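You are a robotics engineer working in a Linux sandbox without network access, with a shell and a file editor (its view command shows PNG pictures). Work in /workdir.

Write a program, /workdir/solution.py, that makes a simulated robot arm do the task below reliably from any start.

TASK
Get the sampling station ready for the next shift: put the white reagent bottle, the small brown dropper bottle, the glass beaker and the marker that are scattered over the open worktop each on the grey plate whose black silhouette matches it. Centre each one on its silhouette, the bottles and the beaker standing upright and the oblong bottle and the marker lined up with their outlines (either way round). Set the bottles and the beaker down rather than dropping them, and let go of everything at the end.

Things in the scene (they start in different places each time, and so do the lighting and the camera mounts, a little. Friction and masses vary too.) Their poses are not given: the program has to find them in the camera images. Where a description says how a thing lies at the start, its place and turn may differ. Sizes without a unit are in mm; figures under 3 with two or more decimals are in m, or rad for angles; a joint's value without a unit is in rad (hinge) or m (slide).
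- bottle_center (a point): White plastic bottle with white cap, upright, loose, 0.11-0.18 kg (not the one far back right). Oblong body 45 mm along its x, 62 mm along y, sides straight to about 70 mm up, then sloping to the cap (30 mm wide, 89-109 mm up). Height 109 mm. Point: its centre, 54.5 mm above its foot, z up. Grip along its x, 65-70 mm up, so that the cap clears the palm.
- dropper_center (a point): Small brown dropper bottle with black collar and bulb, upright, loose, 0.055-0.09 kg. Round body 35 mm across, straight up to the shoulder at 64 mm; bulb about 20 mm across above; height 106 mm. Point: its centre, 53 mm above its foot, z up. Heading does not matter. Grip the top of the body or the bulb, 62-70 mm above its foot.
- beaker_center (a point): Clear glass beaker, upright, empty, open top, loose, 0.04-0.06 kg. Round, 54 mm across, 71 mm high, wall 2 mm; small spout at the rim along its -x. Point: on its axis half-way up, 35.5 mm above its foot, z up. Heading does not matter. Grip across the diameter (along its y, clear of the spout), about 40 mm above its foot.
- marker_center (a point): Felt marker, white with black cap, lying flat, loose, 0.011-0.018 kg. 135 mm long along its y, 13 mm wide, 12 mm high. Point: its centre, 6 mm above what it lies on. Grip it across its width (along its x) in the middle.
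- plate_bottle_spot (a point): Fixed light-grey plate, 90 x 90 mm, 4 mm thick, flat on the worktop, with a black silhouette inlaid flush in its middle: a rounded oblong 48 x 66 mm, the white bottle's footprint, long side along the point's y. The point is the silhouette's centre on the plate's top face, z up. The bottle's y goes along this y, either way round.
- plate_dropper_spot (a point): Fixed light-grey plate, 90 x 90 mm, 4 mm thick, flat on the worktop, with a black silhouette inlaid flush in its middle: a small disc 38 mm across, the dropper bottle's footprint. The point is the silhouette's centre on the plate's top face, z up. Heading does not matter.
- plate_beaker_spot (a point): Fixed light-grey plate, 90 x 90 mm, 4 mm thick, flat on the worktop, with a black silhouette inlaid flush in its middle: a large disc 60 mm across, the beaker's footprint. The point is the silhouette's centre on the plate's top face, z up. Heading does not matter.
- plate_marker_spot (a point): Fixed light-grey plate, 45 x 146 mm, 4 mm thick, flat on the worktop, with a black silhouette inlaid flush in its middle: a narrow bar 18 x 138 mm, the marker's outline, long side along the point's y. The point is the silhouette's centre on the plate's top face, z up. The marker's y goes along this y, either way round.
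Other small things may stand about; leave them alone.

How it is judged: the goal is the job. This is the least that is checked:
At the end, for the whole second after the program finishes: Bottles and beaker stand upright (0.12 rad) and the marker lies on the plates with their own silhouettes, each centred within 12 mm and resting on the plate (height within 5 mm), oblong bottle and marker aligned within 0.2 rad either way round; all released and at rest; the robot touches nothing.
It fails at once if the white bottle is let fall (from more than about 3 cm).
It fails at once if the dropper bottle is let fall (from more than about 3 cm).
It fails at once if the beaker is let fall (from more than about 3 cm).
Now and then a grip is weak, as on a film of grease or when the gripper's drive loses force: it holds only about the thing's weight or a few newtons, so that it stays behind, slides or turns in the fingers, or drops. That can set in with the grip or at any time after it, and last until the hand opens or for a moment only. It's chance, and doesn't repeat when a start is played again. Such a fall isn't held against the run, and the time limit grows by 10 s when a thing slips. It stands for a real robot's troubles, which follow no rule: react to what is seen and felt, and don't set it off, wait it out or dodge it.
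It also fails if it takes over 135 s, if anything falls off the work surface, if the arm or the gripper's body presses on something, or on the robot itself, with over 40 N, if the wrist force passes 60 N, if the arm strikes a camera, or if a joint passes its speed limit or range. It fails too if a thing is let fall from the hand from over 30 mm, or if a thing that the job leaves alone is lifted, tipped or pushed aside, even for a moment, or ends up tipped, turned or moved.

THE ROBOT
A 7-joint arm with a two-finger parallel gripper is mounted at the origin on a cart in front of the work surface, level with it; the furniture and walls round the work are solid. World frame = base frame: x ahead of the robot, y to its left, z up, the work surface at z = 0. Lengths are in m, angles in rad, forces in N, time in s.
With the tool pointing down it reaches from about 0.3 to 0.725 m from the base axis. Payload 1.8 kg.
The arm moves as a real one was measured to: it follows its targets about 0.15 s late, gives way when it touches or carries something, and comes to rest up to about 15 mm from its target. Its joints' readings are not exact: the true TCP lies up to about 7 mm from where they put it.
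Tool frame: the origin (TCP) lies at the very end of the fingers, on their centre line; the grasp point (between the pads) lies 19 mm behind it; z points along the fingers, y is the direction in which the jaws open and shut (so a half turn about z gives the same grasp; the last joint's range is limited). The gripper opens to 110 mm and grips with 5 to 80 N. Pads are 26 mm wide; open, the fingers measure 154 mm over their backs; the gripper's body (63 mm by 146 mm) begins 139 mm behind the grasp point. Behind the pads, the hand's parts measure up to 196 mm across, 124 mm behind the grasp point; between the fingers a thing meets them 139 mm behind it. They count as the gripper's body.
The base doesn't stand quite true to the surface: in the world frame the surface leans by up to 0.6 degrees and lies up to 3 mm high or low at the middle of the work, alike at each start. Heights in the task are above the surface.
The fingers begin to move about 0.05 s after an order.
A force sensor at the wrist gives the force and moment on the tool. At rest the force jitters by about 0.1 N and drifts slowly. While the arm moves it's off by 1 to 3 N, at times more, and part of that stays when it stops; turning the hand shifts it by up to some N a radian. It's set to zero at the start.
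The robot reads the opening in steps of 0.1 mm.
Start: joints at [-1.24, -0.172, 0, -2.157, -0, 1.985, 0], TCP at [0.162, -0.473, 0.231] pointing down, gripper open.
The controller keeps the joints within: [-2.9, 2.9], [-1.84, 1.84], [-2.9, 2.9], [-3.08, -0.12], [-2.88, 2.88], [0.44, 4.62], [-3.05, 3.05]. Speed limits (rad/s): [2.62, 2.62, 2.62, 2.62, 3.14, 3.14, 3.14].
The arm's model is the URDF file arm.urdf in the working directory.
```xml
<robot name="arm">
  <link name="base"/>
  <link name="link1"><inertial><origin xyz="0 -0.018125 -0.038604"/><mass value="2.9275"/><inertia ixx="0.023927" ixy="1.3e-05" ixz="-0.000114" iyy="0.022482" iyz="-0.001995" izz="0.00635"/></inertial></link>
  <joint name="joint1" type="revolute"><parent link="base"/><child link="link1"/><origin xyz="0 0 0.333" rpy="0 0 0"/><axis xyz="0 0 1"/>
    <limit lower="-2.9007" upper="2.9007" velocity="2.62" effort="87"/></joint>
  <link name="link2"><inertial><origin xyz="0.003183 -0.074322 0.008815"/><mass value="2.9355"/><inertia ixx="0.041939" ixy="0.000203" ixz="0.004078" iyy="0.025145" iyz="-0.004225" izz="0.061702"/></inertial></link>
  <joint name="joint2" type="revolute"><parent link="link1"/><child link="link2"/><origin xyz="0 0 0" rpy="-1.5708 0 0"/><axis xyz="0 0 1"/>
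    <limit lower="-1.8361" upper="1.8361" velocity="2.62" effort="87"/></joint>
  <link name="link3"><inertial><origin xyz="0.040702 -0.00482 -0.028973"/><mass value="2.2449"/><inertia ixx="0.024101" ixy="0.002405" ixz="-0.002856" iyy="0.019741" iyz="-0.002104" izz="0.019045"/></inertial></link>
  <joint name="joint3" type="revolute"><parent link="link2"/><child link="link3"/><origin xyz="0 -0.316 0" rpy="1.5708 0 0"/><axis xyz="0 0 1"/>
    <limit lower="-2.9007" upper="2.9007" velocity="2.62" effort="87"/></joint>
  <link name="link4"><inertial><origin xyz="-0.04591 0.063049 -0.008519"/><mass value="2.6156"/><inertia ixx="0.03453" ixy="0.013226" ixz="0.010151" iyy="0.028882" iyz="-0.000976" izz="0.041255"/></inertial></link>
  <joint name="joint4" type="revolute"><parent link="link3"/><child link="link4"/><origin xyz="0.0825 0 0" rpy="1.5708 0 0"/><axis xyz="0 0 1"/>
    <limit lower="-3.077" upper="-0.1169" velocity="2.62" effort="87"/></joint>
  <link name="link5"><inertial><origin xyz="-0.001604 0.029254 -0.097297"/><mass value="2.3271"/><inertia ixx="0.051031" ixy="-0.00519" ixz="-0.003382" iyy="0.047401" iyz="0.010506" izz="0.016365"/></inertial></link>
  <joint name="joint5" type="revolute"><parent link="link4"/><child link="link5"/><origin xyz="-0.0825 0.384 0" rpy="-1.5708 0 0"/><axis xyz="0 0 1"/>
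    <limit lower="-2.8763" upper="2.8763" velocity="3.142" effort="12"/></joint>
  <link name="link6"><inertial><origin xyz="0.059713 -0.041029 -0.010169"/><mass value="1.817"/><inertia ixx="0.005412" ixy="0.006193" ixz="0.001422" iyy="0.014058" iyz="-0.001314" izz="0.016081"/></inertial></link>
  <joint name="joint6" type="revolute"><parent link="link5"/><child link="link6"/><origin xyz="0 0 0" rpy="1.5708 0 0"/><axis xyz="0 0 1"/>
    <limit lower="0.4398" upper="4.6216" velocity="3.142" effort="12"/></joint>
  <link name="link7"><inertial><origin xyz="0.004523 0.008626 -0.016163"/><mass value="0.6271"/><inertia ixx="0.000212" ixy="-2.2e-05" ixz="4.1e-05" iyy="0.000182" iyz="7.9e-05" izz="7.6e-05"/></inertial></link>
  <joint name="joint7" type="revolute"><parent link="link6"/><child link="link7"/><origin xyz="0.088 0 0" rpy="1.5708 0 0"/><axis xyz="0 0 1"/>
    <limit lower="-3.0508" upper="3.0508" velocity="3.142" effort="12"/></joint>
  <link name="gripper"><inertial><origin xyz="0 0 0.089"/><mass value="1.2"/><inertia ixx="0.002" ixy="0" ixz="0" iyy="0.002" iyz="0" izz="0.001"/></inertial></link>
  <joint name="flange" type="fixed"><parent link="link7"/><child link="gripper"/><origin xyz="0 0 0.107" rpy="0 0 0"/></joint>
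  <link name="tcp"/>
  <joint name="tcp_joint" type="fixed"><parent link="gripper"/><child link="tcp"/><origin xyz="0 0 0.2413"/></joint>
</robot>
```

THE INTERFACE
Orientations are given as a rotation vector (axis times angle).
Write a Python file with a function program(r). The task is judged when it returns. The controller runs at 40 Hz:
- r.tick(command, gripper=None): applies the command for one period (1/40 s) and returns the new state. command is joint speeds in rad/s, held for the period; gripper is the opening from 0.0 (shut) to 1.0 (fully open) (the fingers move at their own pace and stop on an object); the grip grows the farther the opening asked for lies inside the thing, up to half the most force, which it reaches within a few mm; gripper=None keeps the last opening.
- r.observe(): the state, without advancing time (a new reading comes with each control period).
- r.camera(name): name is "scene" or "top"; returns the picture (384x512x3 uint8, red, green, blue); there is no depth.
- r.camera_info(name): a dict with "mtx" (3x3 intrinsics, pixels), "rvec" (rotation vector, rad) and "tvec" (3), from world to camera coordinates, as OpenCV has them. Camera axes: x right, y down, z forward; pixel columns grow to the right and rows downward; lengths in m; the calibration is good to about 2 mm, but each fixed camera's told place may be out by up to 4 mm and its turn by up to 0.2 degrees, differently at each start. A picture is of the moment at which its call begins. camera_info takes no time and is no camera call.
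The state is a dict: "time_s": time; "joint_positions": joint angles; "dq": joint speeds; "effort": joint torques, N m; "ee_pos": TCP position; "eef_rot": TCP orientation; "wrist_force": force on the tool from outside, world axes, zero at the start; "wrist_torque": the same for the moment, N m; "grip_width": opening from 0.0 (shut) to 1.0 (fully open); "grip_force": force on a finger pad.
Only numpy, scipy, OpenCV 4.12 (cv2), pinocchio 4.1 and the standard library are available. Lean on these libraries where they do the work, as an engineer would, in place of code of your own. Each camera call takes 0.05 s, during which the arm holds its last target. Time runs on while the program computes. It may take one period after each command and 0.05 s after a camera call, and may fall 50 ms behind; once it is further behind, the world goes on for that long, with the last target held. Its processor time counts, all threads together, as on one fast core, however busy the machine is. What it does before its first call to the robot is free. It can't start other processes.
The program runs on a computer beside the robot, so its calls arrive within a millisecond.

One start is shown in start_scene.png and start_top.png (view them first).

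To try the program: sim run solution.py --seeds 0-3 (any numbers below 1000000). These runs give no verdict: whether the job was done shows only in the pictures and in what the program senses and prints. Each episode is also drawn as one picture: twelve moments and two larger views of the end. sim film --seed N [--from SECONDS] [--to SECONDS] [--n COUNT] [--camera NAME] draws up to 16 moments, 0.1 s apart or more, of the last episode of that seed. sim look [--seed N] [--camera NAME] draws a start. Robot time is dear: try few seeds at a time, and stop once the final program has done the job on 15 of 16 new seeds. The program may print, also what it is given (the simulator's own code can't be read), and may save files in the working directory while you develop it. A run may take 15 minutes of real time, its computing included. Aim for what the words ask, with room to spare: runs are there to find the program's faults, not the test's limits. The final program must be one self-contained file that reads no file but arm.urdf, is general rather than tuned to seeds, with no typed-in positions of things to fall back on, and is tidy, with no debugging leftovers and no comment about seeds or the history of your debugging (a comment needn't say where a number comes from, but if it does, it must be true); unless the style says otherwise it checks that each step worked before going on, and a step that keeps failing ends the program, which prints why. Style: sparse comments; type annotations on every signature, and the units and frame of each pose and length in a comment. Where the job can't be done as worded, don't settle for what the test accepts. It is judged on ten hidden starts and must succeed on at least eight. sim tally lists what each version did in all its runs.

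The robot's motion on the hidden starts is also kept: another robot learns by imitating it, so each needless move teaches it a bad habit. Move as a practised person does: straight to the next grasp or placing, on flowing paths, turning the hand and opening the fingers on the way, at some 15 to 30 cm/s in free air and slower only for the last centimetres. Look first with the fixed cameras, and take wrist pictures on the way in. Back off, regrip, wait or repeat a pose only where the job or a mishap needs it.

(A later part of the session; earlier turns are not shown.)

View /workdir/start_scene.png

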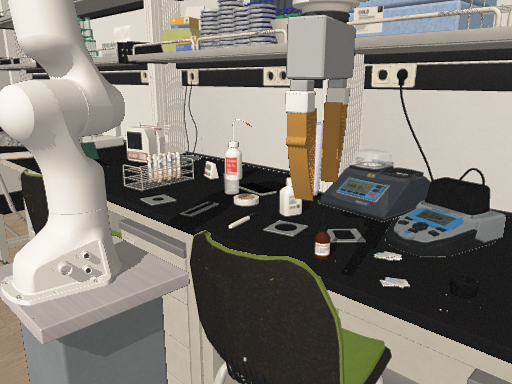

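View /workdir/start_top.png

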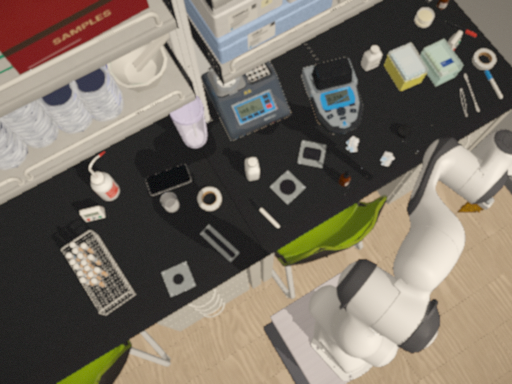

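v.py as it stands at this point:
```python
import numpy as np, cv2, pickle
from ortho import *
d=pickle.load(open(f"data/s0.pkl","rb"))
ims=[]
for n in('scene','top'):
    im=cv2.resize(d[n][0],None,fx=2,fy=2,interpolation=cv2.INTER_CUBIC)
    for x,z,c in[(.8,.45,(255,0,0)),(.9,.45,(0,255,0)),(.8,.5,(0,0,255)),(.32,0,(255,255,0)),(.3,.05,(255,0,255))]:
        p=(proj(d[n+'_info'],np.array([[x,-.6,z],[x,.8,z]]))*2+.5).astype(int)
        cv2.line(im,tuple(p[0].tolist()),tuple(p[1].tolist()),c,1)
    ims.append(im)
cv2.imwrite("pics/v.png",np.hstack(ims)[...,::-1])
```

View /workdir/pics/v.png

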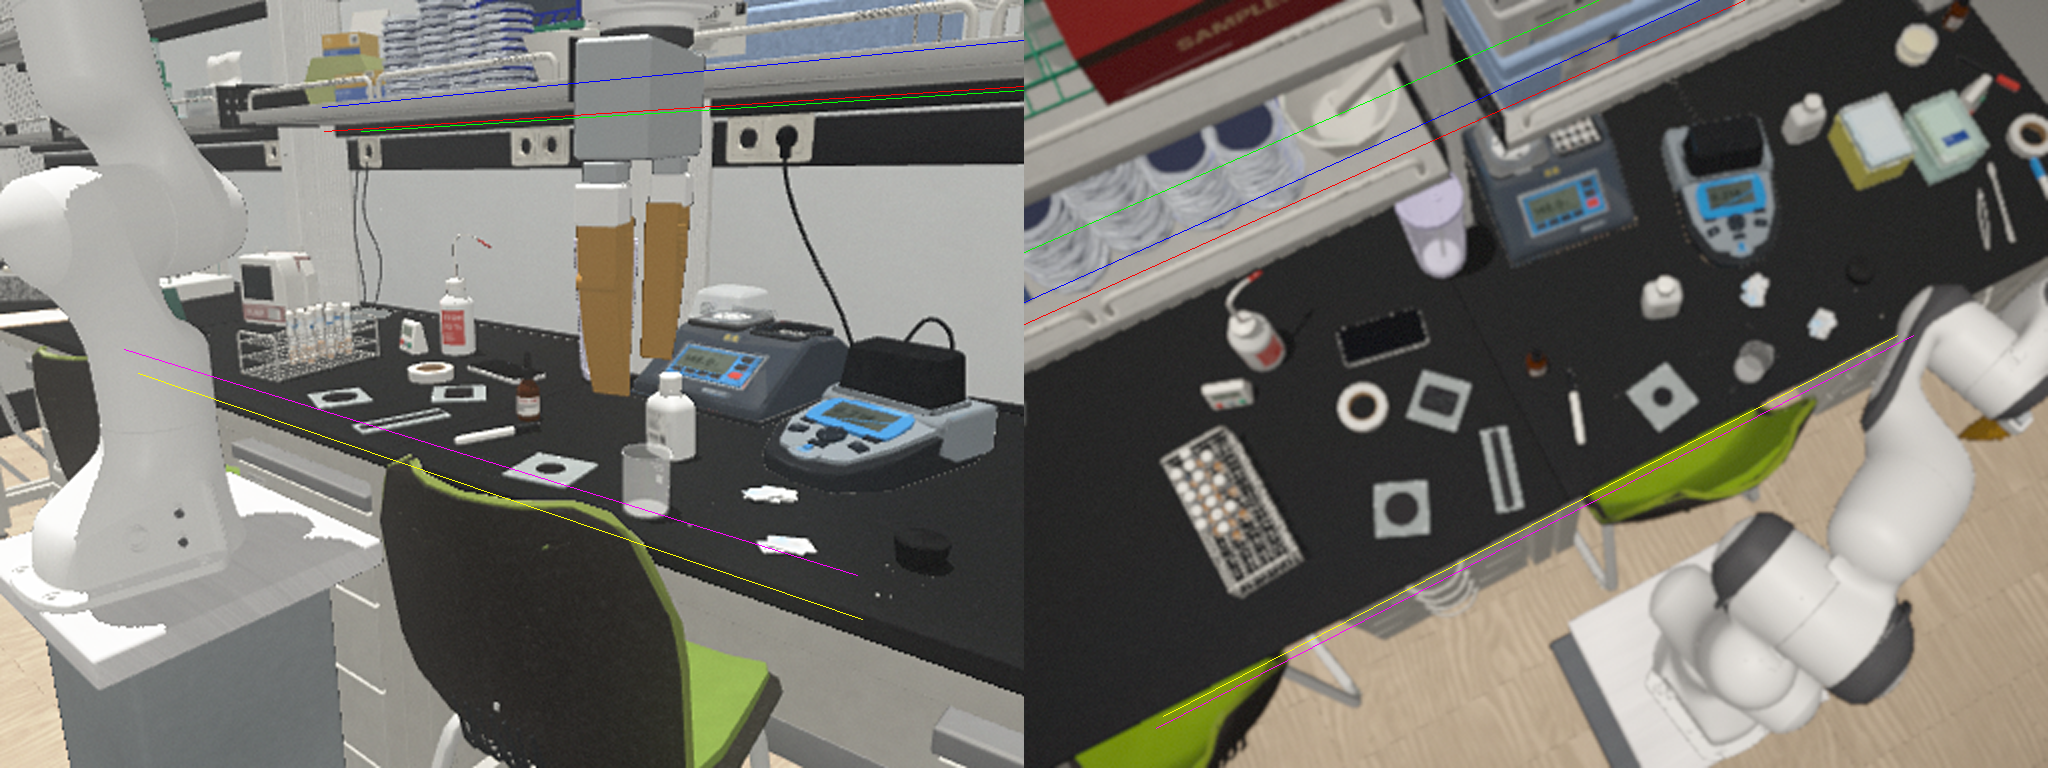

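```bash
cd /workdir; cat > exp1.py <<'E'
import numpy as np, cv2, pickle, pinocchio as pin
M=pin.buildModelFromUrdf("arm.urdf");D=M.createData();F=M.getFrameId("tcp")
def Rz(a): return np.array([[np.cos(a),np.sin(a),0],[np.sin(a),-np.cos(a),0],[0,0,-1.]])
def ik(q,p,R):
    q=q.copy()
    for _ in range(4):
        J=pin.computeFrameJacobian(M,D,q,F,pin.LOCAL_WORLD_ALIGNED);pin.framesForwardKinematics(M,D,q);T=D.oMf[F]
        e=np.r_[p-T.translation,pin.log3(R@T.rotation.T)]
        J[:,2]=0
        q+=np.linalg.lstsq(J,e,rcond=None)[0]
    return q
def program(r):
    s=r.observe();q=s['joint_positions'].copy();log=[];pics=[]
    cur=np.r_[s['ee_pos'],-1.24]
    def go(goal,T,hold=.8,g=None,stop=None):
        nonlocal q,cur
        n=int(T*40);a=cur.copy();f0=r.observe()['wrist_force']
        for i in range(n+int(hold*40)):
            u=min(1,(i+1)/n);u=u**3*(10-15*u+6*u*u) if stop is None else u
            cur=a+(np.array(goal)-a)*u
            qn=ik(q,cur[:3],Rz(cur[3]));s=r.tick((qn-q)*40,g);q=qn
            log.append(dict(s,qt=q.copy(),cur=cur.copy(),g=g))
            if stop and s['wrist_force'][2]-f0[2]>stop: print("touch",s['ee_pos'],cur);break
    def pic(): pics.append(dict(s=r.observe(),scene=r.camera('scene'),top=r.camera('top')))
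    go([.45,-.3,.17,0],2);pic()
    go([.55,-.1,.15,0],1.3,g=.4);pic()
    go([.62,-.1,.03,0],1.3,g=.2);pic()
    go([.62,-.1,-.02,0],2,0,stop=8)
    go(cur,.5,0);pic()
    go([.62,-.1,.15,0],1,0,g=0)
    go([.42,.05,.15,.8],1.3,g=1);pic()
    go([.52,.4,.15,-.8],2,g=.6);pic()
    go([.54,.4,.03,0],1,g=.3);pic()
    go([.54,.4,-.02,0],2,0,stop=8)
    go(cur,.5,0);pic()
    go([.54,.4,.15,0],1,0)
    go([.63,0,.15,1.57],2,g=.6);pic()
    pickle.dump(dict(log=log,pics=pics,scene=r.camera_info('scene'),top=r.camera_info('top')),open("exp1.pkl","wb"))
E
sim run exp1.py --seeds 0; python -c "import matplotlib; print(1)"; cat > v.py <<'E'
import numpy as np, cv2, pickle
from ortho import *
d=pickle.load(open("exp1.pkl","rb"))
rows=[]
for n in('scene','top'):
  ims=[]
  for p in d['pics']:
    c=proj(d[n],p['s']['ee_pos']+[0,0,.06 if n=='scene' else 0.05])
    c=c.round();im=cv2.getRectSubPix(p[n],(121,141),tuple(c))
    im=cv2.resize(im,None,fx=3,fy=3,interpolation=cv2.INTER_CUBIC)
    t=(proj(d[n],p['s']['ee_pos'])-c+[60,70])*3+1
    cv2.circle(im,tuple(t.round().astype(int).tolist()),2,(0,255,0),-1);ims.append(im)
  ims.append(ims[0]*0)
  rows+=[np.hstack(ims[:5]),np.hstack(ims[5:])]
cv2.imwrite("pics/v.png",np.vstack(rows)[...,::-1])
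np.set_printoptions(precision=1,suppress=True,linewidth=200)
for l in d['log'][::5]: print("%.2f"%l['time_s'],l['cur'][:3]*1e3,(l['ee_pos']-l['cur'][:3])*1e3,(l['joint_positions']-l['qt'])*1e3,l['wrist_force'],l['g'],round(l['grip_width'],3),round(l['grip_force'],1))
E
python v.py
```

View /workdir/pics/v.png

```text
seed 0: ran (24.77 s, 0.05 s of it while the program computed)
  peaks (forces smoothed over 0.04 s; joint_speed as a share of its limit): {'wrist_N': 10.26, 'joint_speed': 0.66}
  printed:
    touch [ 0.6145866  -0.0998011   0.00485117] [ 0.62     -0.1      -0.006875  0.      ]
    touch [0.53633239 0.39821103 0.00381087] [ 0.54     0.4     -0.00875  0.     ]
seed 0 drawn, picture: /workdir/pics/film_17_0.png
1 run
0.03 [ 162.4 -472.9  229.5] [ 0. -0.  0.] [ 0.   3.  -0.   3.8  0.  -3.8  0.1] [ 0. -0.  0.] None 1.0 0.0
0.15 [ 163.5 -472.2  229.3] [-1.1 -0.7  0.2] [-2.4  3.6 -0.   5.1  0.  -4.4  2.2] [ 0.   0.1 -0. ] None 1.0 0.0
0.28 [ 168.4 -469.3  228.2] [-6.  -3.6  1.2] [-13.7   6.4  -0.   10.8   0.   -7.3  12.2] [-0.2 -0.2 -0. ] None 1.0 0.0
0.40 [ 179.  -462.9  226. ] [-13.9  -8.8   3.2] [-32.2  11.9  -0.1  21.8   0.  -13.4  33.2] [-1.6 -0.4  0.7] None 1.0 0.0
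0.53 [ 196.1 -452.6  222.5] [-21.1 -13.4   4.6] [-49.6  18.6   0.1  33.5   0.  -23.   57.7] [-1.4 -0.3 -1. ] None 1.0 0.0
0.65 [ 219.2 -438.7  217.7] [-27.5 -16.5   5.2] [-65.9  23.7   1.3  42.7   0.  -35.8  81.5] [-1.8  0.8  0.3] None 1.0 0.0
0.78 [ 247.5 -421.7  211.9] [-32.9 -18.8   5.9] [-81.3  23.7   4.1  46.3   0.  -48.  102.7] [-3.2 -0.2  1.1] None 1.0 0.0
0.90 [ 279.4 -402.5  205.3] [-36.5 -20.7   6.7] [-92.6  15.3   7.1  40.    0.  -51.8 119.9] [-2.6 -1.3 -0.4] None 1.0 0.0
1.02 [ 312.9 -382.4  198.3] [-38.6 -20.4   7.9] [-97.2  -3.    9.8  23.2   0.  -50.7 132.5] [ 0.1  0.6 -0.2] None 1.0 0.0
1.15 [ 346.  -362.5  191.5] [-39.2 -18.    9.7] [-94.5 -27.3  11.6   0.3   0.  -46.3 139.4] [-1.7 -0.  -0. ] None 1.0 0.0
1.27 [ 376.7 -344.1  185.2] [-37.7 -15.1  10. ] [-86.  -45.5  12.7 -20.9  -0.  -37.4 139.2] [-3.3 -0.4  0.3] None 1.0 0.0
1.40 [ 403.1 -328.2  179.7] [-34.8 -10.8   6.9] [-73.  -55.9  13.  -43.1   0.  -20.8 131.1] [-3.   1.5 -1. ] None 1.0 0.0
1.52 [ 423.9 -315.7  175.4] [-29.6  -6.5   4.5] [-57.5 -56.   13.  -51.8  -0.   -9.8 115.7] [-3.9  0.2  0. ] None 1.0 0.0
1.65 [ 438.3 -307.   172.4] [-22.4  -2.8   3.3] [-41.9 -47.2  13.  -46.    0.   -5.7  94.3] [-2.9  0.   0.6] None 1.0 0.0
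1.77 [ 446.6 -302.1  170.7] [-15.    0.6   1.8] [-27.8 -33.5  13.  -34.1   0.   -5.   70. ] [-3.7 -0.2 -0.5] None 1.0 0.0
1.90 [ 449.7 -300.2  170.1] [-8.9  3.3  0. ] [-17.1 -19.7  13.  -21.9   0.   -5.5  46.7] [-3.2 -1.4 -0.3] None 1.0 0.0
2.02 [ 450. -300.  170.] [-5.3  4.2 -0.9] [-11.9 -10.8  13.  -13.7   0.   -5.5  29.5] [-3.7 -1.2 -0.6] None 1.0 0.0
2.15 [ 450. -300.  170.] [-4.8  3.5 -0.8] [-11.7  -9.   12.2 -11.3   0.   -5.5  20.8] [-4.6 -1.3 -0.6] None 1.0 0.0
2.27 [ 450. -300.  170.] [-4.9  2.9 -0.6] [-11.7  -9.   11.1 -10.9   0.   -5.5  17.5] [-4.6 -1.4 -0.2] None 1.0 0.0
2.40 [ 450. -300.  170.] [-5.   2.9 -0.6] [-11.6  -9.   11.  -10.9  -0.   -5.6  16.8] [-4.5 -1.4 -0.4] None 1.0 0.0
2.52 [ 450. -300.  170.] [-4.9  2.9 -0.6] [-11.6  -9.   11.  -10.9   0.   -5.5  16.6] [-4.5 -1.6 -0.4] None 1.0 0.0
2.65 [ 450. -300.  170.] [-4.9  2.9 -0.6] [-11.6  -9.   11.  -10.9   0.   -5.5  16.5] [-4.3 -1.6 -0.4] None 1.0 0.0
2.77 [ 450. -300.  170.] [-4.9  2.9 -0.6] [-11.6  -9.   11.  -10.9  -0.   -5.6  16.5] [-4.4 -1.7 -0.5] None 1.0 0.0
3.00 [ 450.4 -299.2  169.9] [-5.3  2.1 -0.5] [-13.3  -8.8  11.  -10.4   0.   -5.8  14.9] [-4.4 -1.8 -0.4] 0.4 0.918 0.0
3.12 [ 453.9 -292.1  169.2] [-8.7 -4.7  0.2] [-27.1  -6.9  11.   -6.1  -0.   -8.2   0.4] [-4.5 -2.  -0.5] 0.4 0.512 0.0
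3.25 [ 462.5 -275.   167.5] [-14.5 -17.7   1.9] [-53.3  -3.6  11.    2.4   0.  -13.5 -35. ] [-4.9 -3.2  0.2] 0.4 0.408 0.0
3.38 [ 476.  -248.1  164.8] [-19.6 -31.2   4.3] [-79.6  -2.1  11.   11.    0.  -21.  -81.5] [-5.6 -4.1 -0.4] 0.4 0.401 0.0
3.50 [ 492.8 -214.4  161.4] [-22.3 -38.9   6. ] [ -94.5   -5.1   11.    12.7    0.   -28.9 -105.9] [-3.8 -2.7 -0.8] 0.4 0.399 0.0
3.62 [ 510.7 -178.6  157.9] [-23.6 -38.9   6.4] [ -95.3  -14.4   11.7    3.4    0.   -33.5 -110.8] [-5.1 -2.9 -1.6] 0.4 0.399 0.0
3.75 [ 527.1 -145.8  154.6] [-22.6 -33.4   5.7] [ -84.4  -25.8   12.9  -13.2    0.   -27.3 -101.3] [-3.9 -1.8 -0.4] 0.4 0.399 0.0
3.88 [ 539.6 -120.7  152.1] [-20.5 -23.6   3.5] [-64.4 -34.6  13.3 -31.4   0.  -14.2 -81.6] [-3.1 -0.5  0.1] 0.4 0.399 0.0
4.00 [ 547.1 -105.7  150.6] [-16.5 -11.8   1.8] [-40.4 -33.9  13.2 -36.2   0.   -6.  -56.9] [-4.9 -0.  -0.6] 0.4 0.399 0.0
4.12 [ 549.8 -100.4  150. ] [-10.7  -1.6   0.9] [-19.8 -23.9  13.2 -26.4   0.   -4.7 -34.3] [-3.8 -1.7 -0.4] 0.4 0.399 0.0
4.25 [ 550. -100.  150.] [-6.6  2.8  0. ] [-10.6 -13.8  13.2 -16.    0.   -4.7 -22.7] [-3.6 -1.5  0.1] 0.4 0.399 0.0
4.38 [ 550. -100.  150.] [-5.8  1.2 -0.4] [-10.4 -10.1  10.5 -12.5  -0.   -4.6 -22. ] [-4.6 -1.7 -0.4] 0.4 0.399 0.0
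4.50 [ 550. -100.  150.] [-5.9 -0.3 -0.3] [-10.5 -10.    7.9 -12.1   0.   -4.7 -22. ] [-4.1 -2.1 -0. ] 0.4 0.399 0.0
4.62 [ 550. -100.  150.] [-5.8 -0.3 -0.2] [-10.4 -10.1   7.9 -12.    0.   -4.6 -22. ] [-4.4 -2.  -0.1] 0.4 0.399 0.0
4.75 [ 550. -100.  150.] [-5.8 -0.3 -0.2] [-10.4 -10.1   7.8 -12.    0.   -4.7 -22. ] [-4.3 -2.   0.2] 0.4 0.399 0.0
4.88 [ 550. -100.  150.] [-5.8 -0.3 -0.2] [-10.4 -10.1   7.8 -12.    0.   -4.7 -22. ] [-4.3 -1.9 -0.1] 0.4 0.399 0.0
5.00 [ 550. -100.  150.] [-5.9 -0.3 -0.3] [-10.4 -10.1   7.8 -12.    0.   -4.7 -22. ] [-4.3 -1.8  0. ] 0.4 0.399 0.0
5.22 [ 550.5 -100.   149.1] [-6.4 -0.3  0.7] [-10.6 -12.6   7.9 -12.8   0.   -6.5 -22.2] [-4.3 -1.8 -0.1] 0.2 0.269 0.0
5.35 [ 553.7 -100.   143.7] [-9.6 -0.3  5.9] [-11.6 -27.2   7.8 -17.4  -0.  -16.7 -23.1] [-4.2 -1.7  0.6] 0.2 0.205 0.0
5.47 [ 560.4 -100.   132.2] [-15.7  -0.1  14.8] [-13.2 -54.2   7.8 -28.2  -0.  -33.9 -25.3] [-4.8 -1.9  0.9] 0.2 0.201 0.0
5.60 [ 570.4 -100.   115.1] [-21.5   0.2  23.1] [-14.4 -82.6   7.9 -44.8  -0.  -44.2 -27.6] [-5.  -1.7  1.4] 0.2 0.2 0.0
5.72 [ 582.5 -100.    94.3] [-25.3   0.6  27.7] [ -14.7 -101.7    7.8  -61.7   -0.   -45.3  -28.6] [-3.9 -2.7  1.6] 0.2 0.2 0.0
5.85 [ 594.9 -100.    73. ] [-26.5   0.9  27.9] [ -14.4 -106.7    7.8  -73.     0.   -39.   -28.6] [-4.3 -2.2 -0. ] 0.2 0.2 0.0
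5.97 [ 606.  -100.    54.1] [-24.8   1.   24. ] [-13.5 -97.    7.8 -74.6  -0.  -28.8 -28. ] [-3.8 -2.4  0.6] 0.2 0.2 0.0
6.10 [ 614.1 -100.    40.1] [-20.8   1.   17. ] [-12.5 -75.3   7.9 -65.    0.  -18.  -27. ] [-3.7 -1.2  0.1] 0.2 0.2 0.0
6.22 [ 618.6 -100.    32.4] [-15.3   0.9   8.6] [-11.3 -46.9   7.8 -46.5  -0.   -9.5 -25.9] [-4.7 -2.9 -0.6] 0.2 0.2 0.0
6.35 [ 620.  -100.    30.1] [-9.9  0.6  1.4] [-10.3 -20.1   7.9 -25.6   0.   -5.  -24.9] [-4.1 -2.  -0.3] 0.2 0.2 0.0
6.47 [ 620. -100.   30.] [-6.4  0.3 -1.4] [ -9.9  -6.5   7.8 -12.1  -0.   -4.6 -24.5] [-4.4 -1.6 -0.2] 0.2 0.2 0.0
6.60 [ 620. -100.   30.] [-4.7  0.  -0.5] [ -9.9  -5.5   7.9  -8.4   0.   -4.6 -24.4] [-4.5 -2.   0.1] 0.2 0.2 0.0
6.72 [ 620. -100.   30.] [-4.2 -0.1 -0.1] [ -9.9  -5.5   7.9  -7.5  -0.   -4.6 -24.4] [-4.1 -1.7  0. ] 0.2 0.2 0.0
6.85 [ 620. -100.   30.] [-4.2 -0.1 -0.1] [ -9.9  -5.5   7.9  -7.4   0.   -4.7 -24.4] [-4.3 -1.6 -0.1] 0.2 0.2 0.0
6.97 [ 620. -100.   30.] [-4.2 -0.1 -0.1] [ -9.9  -5.5   7.8  -7.5  -0.   -4.6 -24.4] [-4.5 -1.5 -0. ] 0.2 0.2 0.0
7.10 [ 620. -100.   30.] [-4.2 -0.1 -0.1] [ -9.9  -5.5   7.8  -7.4  -0.   -4.7 -24.4] [-4.5 -1.4 -0.1] 0.2 0.2 0.0
7.33 [ 620.  -100.    29.4] [-4.2 -0.1  0.6] [ -9.9  -6.5   7.8  -7.2  -0.   -5.9 -24.4] [-4.3 -1.5  0. ] None 0.2 0.0
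7.45 [ 620.  -100.    26.2] [-4.2 -0.1  3.7] [ -9.9 -11.6   7.8  -6.2   0.  -12.1 -24.4] [-4.4 -1.6 -0. ] None 0.2 0.0
7.58 [ 620.  -100.    23.1] [-4.6  0.   5.8] [ -9.9 -15.3   7.9  -5.2   0.  -18.3 -24.4] [-4.  -1.5 -0.1] None 0.2 0.0
7.70 [ 620. -100.   20.] [-5.9  0.2  6. ] [ -9.9 -15.7   7.8  -4.2  -0.  -23.8 -24.4] [-4.3 -1.6 -0.2] None 0.2 0.0
7.83 [ 620.  -100.    16.9] [-6.2  0.3  5.3] [ -9.9 -14.2   7.8  -3.4   0.  -24.8 -24.4] [-4.2 -1.7 -0.1] None 0.2 0.0
7.95 [ 620.  -100.    13.7] [-6.   0.3  5. ] [ -9.9 -13.1   7.9  -2.7  -0.  -24.8 -24.4] [-4.4 -1.7  0.1] None 0.2 0.0
8.07 [ 620.  -100.    10.6] [-5.8  0.2  5.1] [ -9.9 -12.9   7.8  -2.    0.  -25.2 -24.4] [-4.  -1.3 -0. ] None 0.2 0.0
8.20 [ 620.  -100.     7.5] [-5.7  0.3  5.3] [ -9.9 -12.9   7.8  -1.4  -0.  -26.  -24.4] [-4.5 -1.8  0.3] None 0.2 0.0
8.32 [ 620.  -100.     4.4] [-5.6  0.2  5.3] [ -9.9 -12.7   7.8  -0.9  -0.  -26.4 -24.4] [-4.3 -2.7  0.6] None 0.2 0.0
8.45 [ 620.  -100.     1.3] [-5.5  0.3  5.3] [ -9.9 -12.4   7.9  -0.5  -0.  -26.7 -24.4] [-4.6 -1.8  0.4] None 0.2 0.0
8.57 [ 620.  -100.    -1.9] [-5.3  0.2  6.9] [ -9.9 -15.    7.8  -0.   -0.  -29.4 -24.3] [-6.6 -1.5  6.3] None 0.2 2.8
8.70 [ 620. -100.   -5.] [-5.4  0.2  9.9] [ -9.9 -20.5   7.9   0.3  -0.  -35.3 -24.2] [-6.6 -1.5  6.7] None 0.2 3.3
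8.82 [ 620.  -100.    -6.9] [-5.5  0.2 11.6] [ -9.9 -23.6   7.9   0.4  -0.  -38.9 -24.1] [-6.4 -1.5  8.9] None 0.2 4.5
8.95 [ 620.  -100.    -6.9] [-5.5  0.2 11.6] [ -9.9 -23.5   7.9   0.4  -0.  -38.9 -24.1] [-6.5 -1.4  9.7] None 0.2 4.8
9.07 [ 620.  -100.    -6.9] [-5.5  0.2 11.6] [ -9.9 -23.6   7.8   0.4  -0.  -38.9 -24.1] [-6.3 -1.6  9.7] None 0.2 4.8
9.20 [ 620.  -100.    -6.9] [-5.5  0.2 11.5] [ -9.9 -23.5   7.8   0.4  -0.  -38.9 -24.1] [-6.4 -1.6  9.6] None 0.2 4.8
9.43 [ 620.  -100.    -6.7] [-5.5  0.2 11.4] [ -9.9 -23.2   7.8   0.4  -0.  -38.5 -24.1] [-6.4 -1.5  9.7] 0 0.2 4.8
9.55 [ 620.  -100.    -0.5] [-4.  -0.9  5.3] [ -9.9 -11.4   6.6  -0.2   0.  -21.5 -24.1] [-5.3 -2.6  9.1] 0 0.025 4.8
9.68 [ 620.  -100.    18.7] [ -3.4  -0.9 -13.6] [ -9.7  21.8   6.6  -3.2  -0.   16.1 -24.1] [-6.8 -2.5  5.1] 0 0.004 2.5
9.80 [ 620.  -100.    49.8] [  0.4  -1.3 -40.2] [ -9.3  67.2   6.6 -11.4   0.   78.4 -24.1] [-5.  -1.5 -2.3] 0 0.004 0.0
9.93 [ 620.  -100.    86.2] [ 10.3  -2.6 -54.2] [ -8.7  91.2   6.6 -19.5  -0.  132.3 -24.1] [-4.3 -1.2 -3.7] 0 0.004 0.0
10.05 [ 620. -100.  119.] [ 14.3  -3.3 -46.3] [ -8.6  74.5   6.6 -24.1  -0.  128.4 -24. ] [-3.8 -0.4 -1.2] 0 0.004 0.0
10.18 [ 620.  -100.   140.9] [ 12.3  -3.1 -25.3] [ -8.6  34.7   6.6 -26.1  -0.   93.  -24. ] [-4.5 -0.8  1.5] 0 0.004 0.0
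10.30 [ 620.  -100.   149.4] [ 7.8 -2.4 -5.3] [ -8.6  -0.5   6.6 -22.8  -0.   53.8 -23.9] [-4.4 -2.3  2.6] 0 0.004 0.0
10.43 [619.9 -99.9 150. ] [ 5.1 -2.   3.2] [ -8.7 -13.7   6.6 -18.1  -0.   32.6 -23.6] [-4.2 -1.7  1.4] 1 0.004 0.0
10.55 [616.1 -97.  150. ] [ 7.8 -4.7  1.4] [-12.2   1.7   6.6   0.2  -0.   25.  -11.8] [-4. -2.  0.] 1 0.325 0.0
10.68 [603.1 -87.4 150. ] [ 19.8 -12.8  -0.4] [-22.5  45.7   6.6  58.8   0.    6.6  27.4] [-4.1 -2.9  0.9] 1 0.79 0.0
10.80 [579.9 -69.9 150. ] [ 38.  -22.5  -3.6] [-35.3 112.6   6.6 144.2   0.  -21.2  89.4] [-3.7 -4.5  0.2] 1 0.984 0.0
10.93 [548.4 -46.3 150. ] [ 51.2 -29.   -6.8] [-47.6 170.7   6.6 212.    0.  -50.9 135.9] [-2.3 -4.8 -1.1] 1 0.999 0.0
11.05 [512.8 -19.6 150. ] [ 55.2 -31.   -6. ] [-57.5 198.6   6.7 241.4   0.  -74.6 160.5] [-1.1 -2.8 -0.1] 1 1.0 0.0
11.18 [478.2   6.3 150. ] [ 50.  -28.3  -3. ] [-62.4 194.1   7.6 230.2   0.  -85.3 162.4] [-6.2 -2.4 -0.2] 1 1.0 0.0
11.30 [449.6  27.8 150. ] [ 38.7 -22.1  -1.2] [-58.5 164.    8.7 186.8   0.  -76.8 144.2] [-6.  -4.4  1.2] 1 1.0 0.0
11.43 [430.4  42.2 150. ] [ 23.3 -14.1  -0.9] [-44.3 117.9   9.2 128.5   0.  -62.1 113. ] [-5.6 -5.1 -2.4] 1 1.0 0.0
11.55 [421.5  48.9 150. ] [ 8.  -6.2 -0.7] [-24.3  66.4   9.2  72.1   0.  -49.4  77. ] [-6.3 -3.7 -0.3] 1 1.0 0.0
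11.68 [420.  50. 150.] [-2.7 -0.7 -0. ] [ -8.5  24.4   9.3  30.8   0.  -39.8  45.7] [-5.8 -4.7  0.5] 1 1.0 0.0
11.80 [420.  50. 150.] [-5.2  0.   0.5] [ -5.8   7.8   9.   14.8   0.  -32.3  27.6] [-4.9 -4.7  0.2] 1 1.0 0.0
11.93 [420.  50. 150.] [-4.3 -0.3  0.5] [ -5.8   7.2   7.6  13.4   0.  -28.2  20.3] [-4.3 -5.   0.1] 1 1.0 0.0
12.05 [420.  50. 150.] [-4.  -0.4  0.6] [ -5.7   7.2   7.3  13.4   0.  -27.3  18.2] [-4.5 -4.7 -0.3] 1 1.0 0.0
12.18 [420.  50. 150.] [-4.  -0.4  0.6] [ -5.8   7.2   7.3  13.4   0.  -27.3  17.8] [-4.3 -4.9 -0.2] 1 1.0 0.0
12.30 [420.  50. 150.] [-4.  -0.4  0.6] [ -5.8   7.2   7.3  13.4   0.  -27.3  17.6] [-4.4 -4.7 -0.3] 1 1.0 0.0
12.43 [420.  50. 150.] [-4.  -0.4  0.6] [ -5.7   7.2   7.3  13.4   0.  -27.3  17.6] [-4.3 -4.6 -0.4] 1 1.0 0.0
12.65 [420.   50.2 150. ] [-4.1 -0.6  0.6] [ -6.1   7.    7.3  13.2   0.  -27.3  16.3] [-4.3 -4.7 -0.1] 0.6 0.973 0.0
12.78 [420.9  53.  150. ] [-4.8 -3.4  0.6] [-12.5   3.4   7.3   9.8   0.  -27.5  -2.9] [-4.5 -4.7 -0.3] 0.6 0.658 0.0
12.90 [423.3  61.6 150. ] [ -6.9 -11.4   0.7] [-30.5  -7.9   7.4  -0.9  -0.  -26.7 -61.5] [-4.5 -5.3 -0.2] 0.6 0.604 0.0
13.03 [427.9  77.6 150. ] [-10.4 -22.1   1. ] [ -53.2  -29.8    7.3  -22.2    0.   -22.6 -147.3] [-4.4 -6.9  0.1] 0.6 0.6 0.0
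13.15 [434.7 101.4 150. ] [-15.2 -31.6   0.9] [ -70.2  -59.6    7.3  -53.8    0.   -13.1 -222.4] [-4.2 -6.1 -0.5] 0.6 0.6 0.0
13.28 [443.5 132.3 150. ] [-18.9 -39.2   2. ] [ -80.1  -89.1    7.3  -84.     0.    -4.6 -285.4] [-5.8 -4.3 -1.5] 0.6 0.6 0.0
13.40 [453.9 168.7 150. ] [-21.1 -45.3   3.7] [ -84.4 -113.7    7.4 -111.1    0.     4.5 -333.7] [-4.5 -4.4 -0.4] 0.6 0.6 0.0
13.53 [465.3 208.6 150. ] [-22.5 -49.3   4.7] [ -83.  -131.7    7.7 -136.2    0.    16.1 -362.8] [-5.8 -2.6 -0.8] 0.6 0.6 0.0
13.65 [477.  249.5 150. ] [-22.5 -50.1   5. ] [ -76.3 -142.1    8.3 -158.     0.    32.8 -370.6] [-5.7 -2.9 -0.7] 0.6 0.6 0.0
13.78 [488.3 288.9 150. ] [-20.3 -47.1   4.6] [ -66.  -144.2    8.7 -173.9    0.    55.5 -357.8] [-4.6 -2.6  1.7] 0.6 0.6 0.0
13.90 [498.4 324.4 150. ] [-16.  -40.6   3.5] [ -54.1 -138.1    8.9 -181.9   -0.    82.1 -326.8] [-5.1 -2.3  0.2] 0.6 0.6 0.0
14.03 [506.8 353.9 150. ] [-12.1 -32.3   1.9] [ -42.2 -124.3    8.9 -177.3    0.    98.1 -280.9] [-4.9 -1.   0. ] 0.6 0.6 0.0
14.15 [513.2 376.2 150. ] [ -9.4 -23.6   0.8] [ -31.1 -104.1    8.9 -156.9    0.    95.6 -224.3] [-3.1  1.9 -0.3] 0.6 0.6 0.0
14.28 [517.3 390.7 150. ] [ -6.3 -14.5   0.1] [ -21.5  -79.     8.9 -124.6    0.    84.3 -163.1] [-2.2 -0.2 -0.2] 0.6 0.6 0.0
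14.40 [519.4 398.  150. ] [-3.1 -6.2 -0.7] [ -13.9  -51.9    8.8  -86.9    0.    68.9 -104.4] [-1.4 -0.4 -0.3] 0.6 0.6 0.0
14.53 [520.  399.9 150. ] [-0.1  0.  -1.4] [ -9.  -28.2   8.8 -52.8   0.   53.8 -57.7] [-1.7  0.9  0.3] 0.6 0.6 0.0
14.65 [520. 400. 150.] [ 1.7  2.3 -1.6] [ -7.8 -15.5   8.8 -33.5   0.   43.4 -33.2] [-1.8  0.1 -0.3] 0.6 0.6 0.0
14.78 [520. 400. 150.] [ 2.   2.  -1.3] [ -7.9 -13.2   8.1 -28.9  -0.   38.6 -26.1] [-1.8 -0.1  0.1] 0.6 0.6 0.0
14.90 [520. 400. 150.] [ 2.   1.8 -1. ] [ -7.9 -13.3   7.9 -27.9  -0.   36.9 -24. ] [-2.  -0.1 -0.1] 0.6 0.6 0.0
15.03 [520. 400. 150.] [ 1.9  1.7 -1.1] [ -7.8 -13.3   7.9 -28.   -0.   36.6 -23.3] [-2.  -0.1 -0.1] 0.6 0.6 0.0
15.15 [520. 400. 150.] [ 1.8  1.7 -1.1] [ -7.8 -13.2   7.9 -28.   -0.   36.5 -23.2] [-2.2 -0.1 -0.2] 0.6 0.6 0.0
15.28 [520. 400. 150.] [ 1.9  1.7 -1. ] [ -7.9 -13.3   7.9 -27.9   0.   36.5 -23.1] [-1.8 -0.1 -0.1] 0.6 0.6 0.0
15.50 [520. 400. 150.] [ 1.9  1.7 -1. ] [ -7.8 -13.3   7.9 -27.9  -0.   36.5 -22.9] [-1.9 -0.2 -0.2] 0.3 0.6 0.0
15.62 [520.5 400.  146.8] [1.3 1.7 2.1] [ -7.4 -17.3   7.9 -25.6  -0.1  30.1  -1.3] [-1.8  0.  -0.1] 0.3 0.386 0.0
15.75 [522.6 400.  134.2] [-1.   1.5 13.8] [ -5.4 -32.4   7.9 -17.2  -0.    5.1  84.4] [-1.4 -0.2  0.6] 0.3 0.306 0.0
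15.88 [526.3 400.  111.9] [-6.4  0.1 28.3] [ -2.  -52.1   7.8  -5.6  -0.  -37.9 194.5] [-1.6  0.2  1.2] 0.3 0.301 0.0
16.00 [530.9 400.   84.4] [-12.3  -3.   36.6] [  2.2 -64.2   5.2   2.2   0.  -78.6 267. ] [-3.  -0.2  2.5] 0.3 0.3 0.0
16.12 [535.3 400.   58.2] [-12.1  -3.8  33.7] [  6.1 -60.8   0.3   0.4  -0.  -79.7 280.6] [-2.2 -0.6 -0.2] 0.3 0.3 0.0
16.25 [538.4 400.   39.5] [-10.   -4.   21.4] [  8.6 -41.7  -4.   -3.1  -0.  -58.9 233.4] [-2.7 -2.1 -0.9] 0.3 0.3 0.0
16.38 [539.8 400.   31. ] [-7.7 -3.8  6.3] [  8.  -16.5  -5.2  -5.   -0.  -30.9 146.6] [-4.2 -2.4 -1.7] 0.3 0.3 0.0
16.50 [540. 400.  30.] [-6.  -3.4 -3.4] [  7.    0.2  -5.2  -5.3  -0.  -11.3  66.2] [-3.8 -1.5 -1.3] 0.3 0.3 0.0
16.62 [540. 400.  30.] [-4.6 -2.5 -3.2] [ 6.9  1.6 -5.2 -3.4  0.  -8.4 32.6] [-4.5 -1.8 -0.4] 0.3 0.3 0.0
16.75 [540. 400.  30.] [-3.  -1.2 -1.6] [ 6.9  1.6 -5.2  0.5 -0.  -8.4 22.7] [-4.3 -1.4  0.1] 0.3 0.3 0.0
16.88 [540. 400.  30.] [-2.9 -1.2 -1.4] [ 6.9  1.6 -5.2  0.8 -0.  -8.4 19.8] [-4.1 -1.7 -0.2] 0.3 0.3 0.0
17.00 [540. 400.  30.] [-2.9 -1.1 -1.5] [ 6.9  1.6 -5.2  0.8 -0.  -8.4 19. ] [-4.1 -2.  -0.1] 0.3 0.3 0.0
17.12 [540. 400.  30.] [-2.9 -1.1 -1.4] [ 6.9  1.6 -5.2  0.8  0.  -8.4 18.7] [-4.1 -2.  -0.1] 0.3 0.3 0.0
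17.25 [540. 400.  30.] [-2.9 -1.1 -1.4] [ 6.9  1.6 -5.2  0.8  0.  -8.4 18.6] [-4.5 -1.8 -0.1] 0.3 0.3 0.0
17.48 [540.  400.   27.5] [-2.9 -1.1  1.1] [  6.9  -2.2  -5.2   1.7  -0.  -13.   18.6] [-4.2 -1.7 -0.3] None 0.3 0.0
17.60 [540.  400.   24.4] [-2.9 -1.1  4.2] [  6.9  -6.8  -5.2   2.8  -0.  -18.8  18.6] [-4.2 -2.1 -0.4] None 0.3 0.0
17.73 [540.  400.   21.2] [-3.3 -1.5  6.1] [  6.9  -9.9  -5.2   3.7  -0.  -24.6  18.6] [-4.7 -1.5 -0. ] None 0.3 0.0
17.85 [540.  400.   18.1] [-4.1 -2.1  6. ] [  6.8  -9.7  -5.2   4.6  -0.  -29.   18.6] [-4.  -1.2 -0.2] None 0.3 0.0
17.98 [540. 400.  15.] [-4.2 -2.2  5.3] [  6.9  -8.2  -5.2   5.5  -0.  -29.2  18.6] [-4.5 -1.5  0.5] None 0.3 0.0
18.10 [540.  400.   11.9] [-4.  -2.1  5. ] [  6.9  -7.2  -5.2   6.2  -0.  -29.   18.6] [-4.4 -1.9  0.1] None 0.3 0.0
18.23 [540.  400.    8.7] [-3.9 -1.9  5.2] [  6.9  -7.1  -5.2   6.9  -0.  -29.6  18.6] [-4.6 -2.4 -0.1] None 0.3 0.0
18.35 [540.  400.    5.6] [-3.8 -1.9  5.4] [  6.9  -7.2  -5.2   7.4  -0.  -30.2  18.6] [-4.  -2.   0.2] None 0.3 0.0
18.48 [540.  400.    2.5] [-3.7 -1.9  5.4] [  6.9  -7.   -5.2   7.9  -0.  -30.7  18.6] [-3.9 -1.7  0. ] None 0.3 0.0
18.60 [540.  400.   -0.6] [-3.7 -1.8  5.4] [  6.9  -6.6  -5.2   8.3  -0.  -30.9  18.6] [-4.8 -1.5  0.6] None 0.3 0.4
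18.73 [540.  400.   -3.8] [-3.6 -1.7  7.8] [  6.9 -10.6  -5.2   8.7  -0.  -34.8  18.3] [-6.  -2.7  5.8] None 0.3 3.3
18.85 [540.  400.   -6.9] [-3.6 -1.7 10.9] [  6.9 -15.7  -5.2   8.9   0.  -40.3  18.2] [-5.8 -2.7  6.3] None 0.3 3.2
18.98 [540.  400.   -8.8] [-3.7 -1.8 12.5] [  6.9 -18.5  -5.2   9.   -0.  -43.5  18.2] [-5.8 -3.   8.8] None 0.3 4.5
19.10 [540.  400.   -8.8] [-3.7 -1.8 12.4] [  6.9 -18.3  -5.2   9.   -0.  -43.3  18.2] [-5.6 -3.  10. ] None 0.3 5.1
19.23 [540.  400.   -8.8] [-3.7 -1.8 12.4] [  6.9 -18.4  -5.2   9.   -0.  -43.3  18.1] [-5.7 -3.  10.1] None 0.3 5.0
19.35 [540.  400.   -8.8] [-3.7 -1.8 12.4] [  6.9 -18.4  -5.2   9.    0.  -43.3  18.1] [-5.8 -3.   9.9] None 0.3 5.0
19.57 [540.  400.   -8.6] [-3.7 -1.8 12.2] [  6.9 -18.   -5.2   8.9  -0.  -43.   18.1] [-5.7 -2.9  9.9] None 0.3 5.0
19.70 [540.  400.   -2.3] [-3.7 -1.8  6. ] [  6.8  -7.6  -5.2   8.4  -0.  -32.1  18.2] [-5.7 -3.   9.7] None 0.3 5.0
19.82 [540.  400.   17.1] [ -3.5  -1.6 -13. ] [ 6.9 22.8 -5.2  4.8 -0.   2.8 18.1] [-6.3 -3.4  4.8] None 0.3 2.6
19.95 [540.  400.   48.6] [ -1.    0.2 -39.9] [ 6.9 63.9 -5.2 -5.2 -0.  61.8 18.1] [-5.1 -3.1 -2.4] None 0.3 0.0
20.07 [540.  400.   85.4] [  7.6   6.7 -54. ] [  6.9  84.4  -5.2 -17.6   0.  121.6  18.1] [-3.3 -1.4 -3.8] None 0.3 0.0
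20.20 [540.  400.  118.6] [ 11.1   9.4 -46. ] [  6.9  67.1  -5.2 -25.8  -0.  123.4  18.1] [-4.1 -2.  -0. ] None 0.3 0.0
20.32 [540.  400.  140.8] [  9.3   8.1 -24.8] [  6.9  28.8  -5.2 -29.2  -0.   90.9  18.1] [-3.6 -1.4  0.8] None 0.3 0.0
20.45 [540.  400.  149.4] [ 5.7  5.5 -4.8] [  6.9  -3.3  -5.2 -25.3  -0.   53.2  18.1] [-5.  -1.2  1.9] None 0.3 0.0
20.57 [540.  399.9 150. ] [3.6 4.1 3.4] [  7.  -14.1  -5.2 -19.4  -0.   32.6  18.4] [-4.2 -1.8  1.4] 0.6 0.3 0.0
20.70 [540.5 397.7 150. ] [2.2 5.7 1.5] [ 10.1  -8.4  -5.2 -14.5  -0.   28.8  30.3] [-3.7 -1.6 -0.5] 0.6 0.549 0.0
20.82 [542.4 389.4 150. ] [ 0.4 13.1 -0.3] [20.8  5.2 -5.2  2.3 -0.  23.1 67.3] [-4.9 -1.5 -0.2] 0.6 0.596 0.0
20.95 [546.1 372.8 150. ] [-0.  24.8 -0.5] [ 36.6  26.   -6.   33.4  -0.   12.1 124.1] [-5.4 -1.1  0.4] 0.6 0.599 0.0
21.07 [551.8 347.4 150. ] [ 1.7 36.4 -2.1] [ 53.3  53.9  -8.7  71.9   0.   -2.4 189. ] [-3.6 -0.9 -0.2] 0.6 0.6 0.0
21.20 [559.4 313.6 150. ] [ 2.3 44.5 -4.3] [ 69.1  75.3 -12.   99.6   0.  -18.3 253.1] [-4.2 -1.5  0.7] 0.6 0.6 0.0
21.32 [568.6 273.  150. ] [ 1.  49.2 -4.2] [ 82.9  81.2 -15.2 109.5  -0.  -33.  309.1] [-4.3 -2.1 -0.2] 0.6 0.6 0.0
21.45 [578.7 228.  150. ] [-1.9 50.7 -2.6] [ 93.5  73.2 -18.1 102.8   0.  -44.5 350.8] [-5.1 -3.1  0.3] 0.6 0.6 0.0
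21.57 [589.2 181.3 150. ] [-5.5 49.2 -1.2] [ 99.1  57.2 -20.6  84.   -0.  -50.4 372.6] [-5.8 -1.5 -0. ] 0.6 0.6 0.0
21.70 [599.5 135.7 150. ] [-7.4 45.8 -0.9] [ 98.4  38.6 -22.6  58.3  -0.  -44.8 372. ] [-5.3 -5.2  0.3] 0.6 0.6 0.0
21.82 [608.8  94.1 150. ] [-8.3 40.2 -1.1] [ 91.2  21.8 -23.5  33.4  -0.  -35.6 348.8] [-2.4 -5.6 -0.6] 0.6 0.6 0.0
21.95 [616.8  58.8 150. ] [-8.5 32.7 -1.2] [ 78.9   9.1 -23.7  14.7   0.  -27.8 305.6] [-3.2 -5.5  0.2] 0.6 0.6 0.0
22.07 [622.9  31.6 150. ] [-9.3 23.4 -1. ] [ 63.5  -3.2 -23.7  -2.8   0.  -19.9 247.2] [-3.3 -7.9  1. ] 0.6 0.6 0.0
22.20 [627.   13.3 150. ] [-10.6  13.9  -0.7] [ 47.6 -13.5 -23.7 -17.7  -0.  -12.7 180.7] [-3.6 -7.3 -1. ] 0.6 0.6 0.0
22.32 [629.2   3.4 150. ] [-11.3   5.4  -0. ] [ 33.6 -19.6 -23.7 -25.   -0.   -9.  115. ] [-2.8 -7.1 -0.3] 0.6 0.6 0.0
22.45 [630.    0.2 150. ] [-9.9 -0.5  0.8] [ 23.7 -19.1 -23.6 -22.7   0.   -8.1  60.4] [-3.  -7.2  0.2] 0.6 0.6 0.0
22.57 [630.   0. 150.] [-8.5 -2.5  0.5] [ 19.3 -15.2 -22.4 -18.2   0.   -8.   29.2] [-3.1 -7.2  0.3] 0.6 0.6 0.0
22.70 [630.   0. 150.] [-7.9 -1.  -0.1] [ 19.2 -12.8 -20.  -16.1  -0.   -8.   20.8] [-2.7 -6.8 -0.1] 0.6 0.6 0.0
22.82 [630.   0. 150.] [-7.8 -0.1 -0.2] [ 19.2 -12.3 -18.6 -15.7  -0.   -8.   18.9] [-2.7 -6.3 -0.2] 0.6 0.6 0.0
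22.95 [630.   0. 150.] [-7.7 -0.2 -0.1] [ 19.  -12.3 -18.6 -15.4   0.   -8.   17.8] [-2.8 -6.8  0. ] 0.6 0.6 0.0
23.07 [630.   0. 150.] [-7.6 -0.3 -0. ] [ 18.9 -12.3 -18.6 -15.3  -0.   -8.   17.4] [-2.6 -7.2  0.2] 0.6 0.6 0.0
23.20 [630.   0. 150.] [-7.7 -0.3 -0. ] [ 18.9 -12.3 -18.6 -15.3  -0.   -8.   17.4] [-2.9 -7.   0.1] 0.6 0.6 0.0
23.32 [630.   0. 150.] [-7.7 -0.3 -0. ] [ 18.9 -12.3 -18.6 -15.3   0.   -8.   17.3] [-2.9 -7.   0. ] 0.6 0.6 0.0
Traceback (most recent call last):
  File "<string>", line 1, in <module>
    import matplotlib; print(1)
    ^^^^^^^^^^^^^^^^^
ModuleNotFoundError: No module named 'matplotlib'
```

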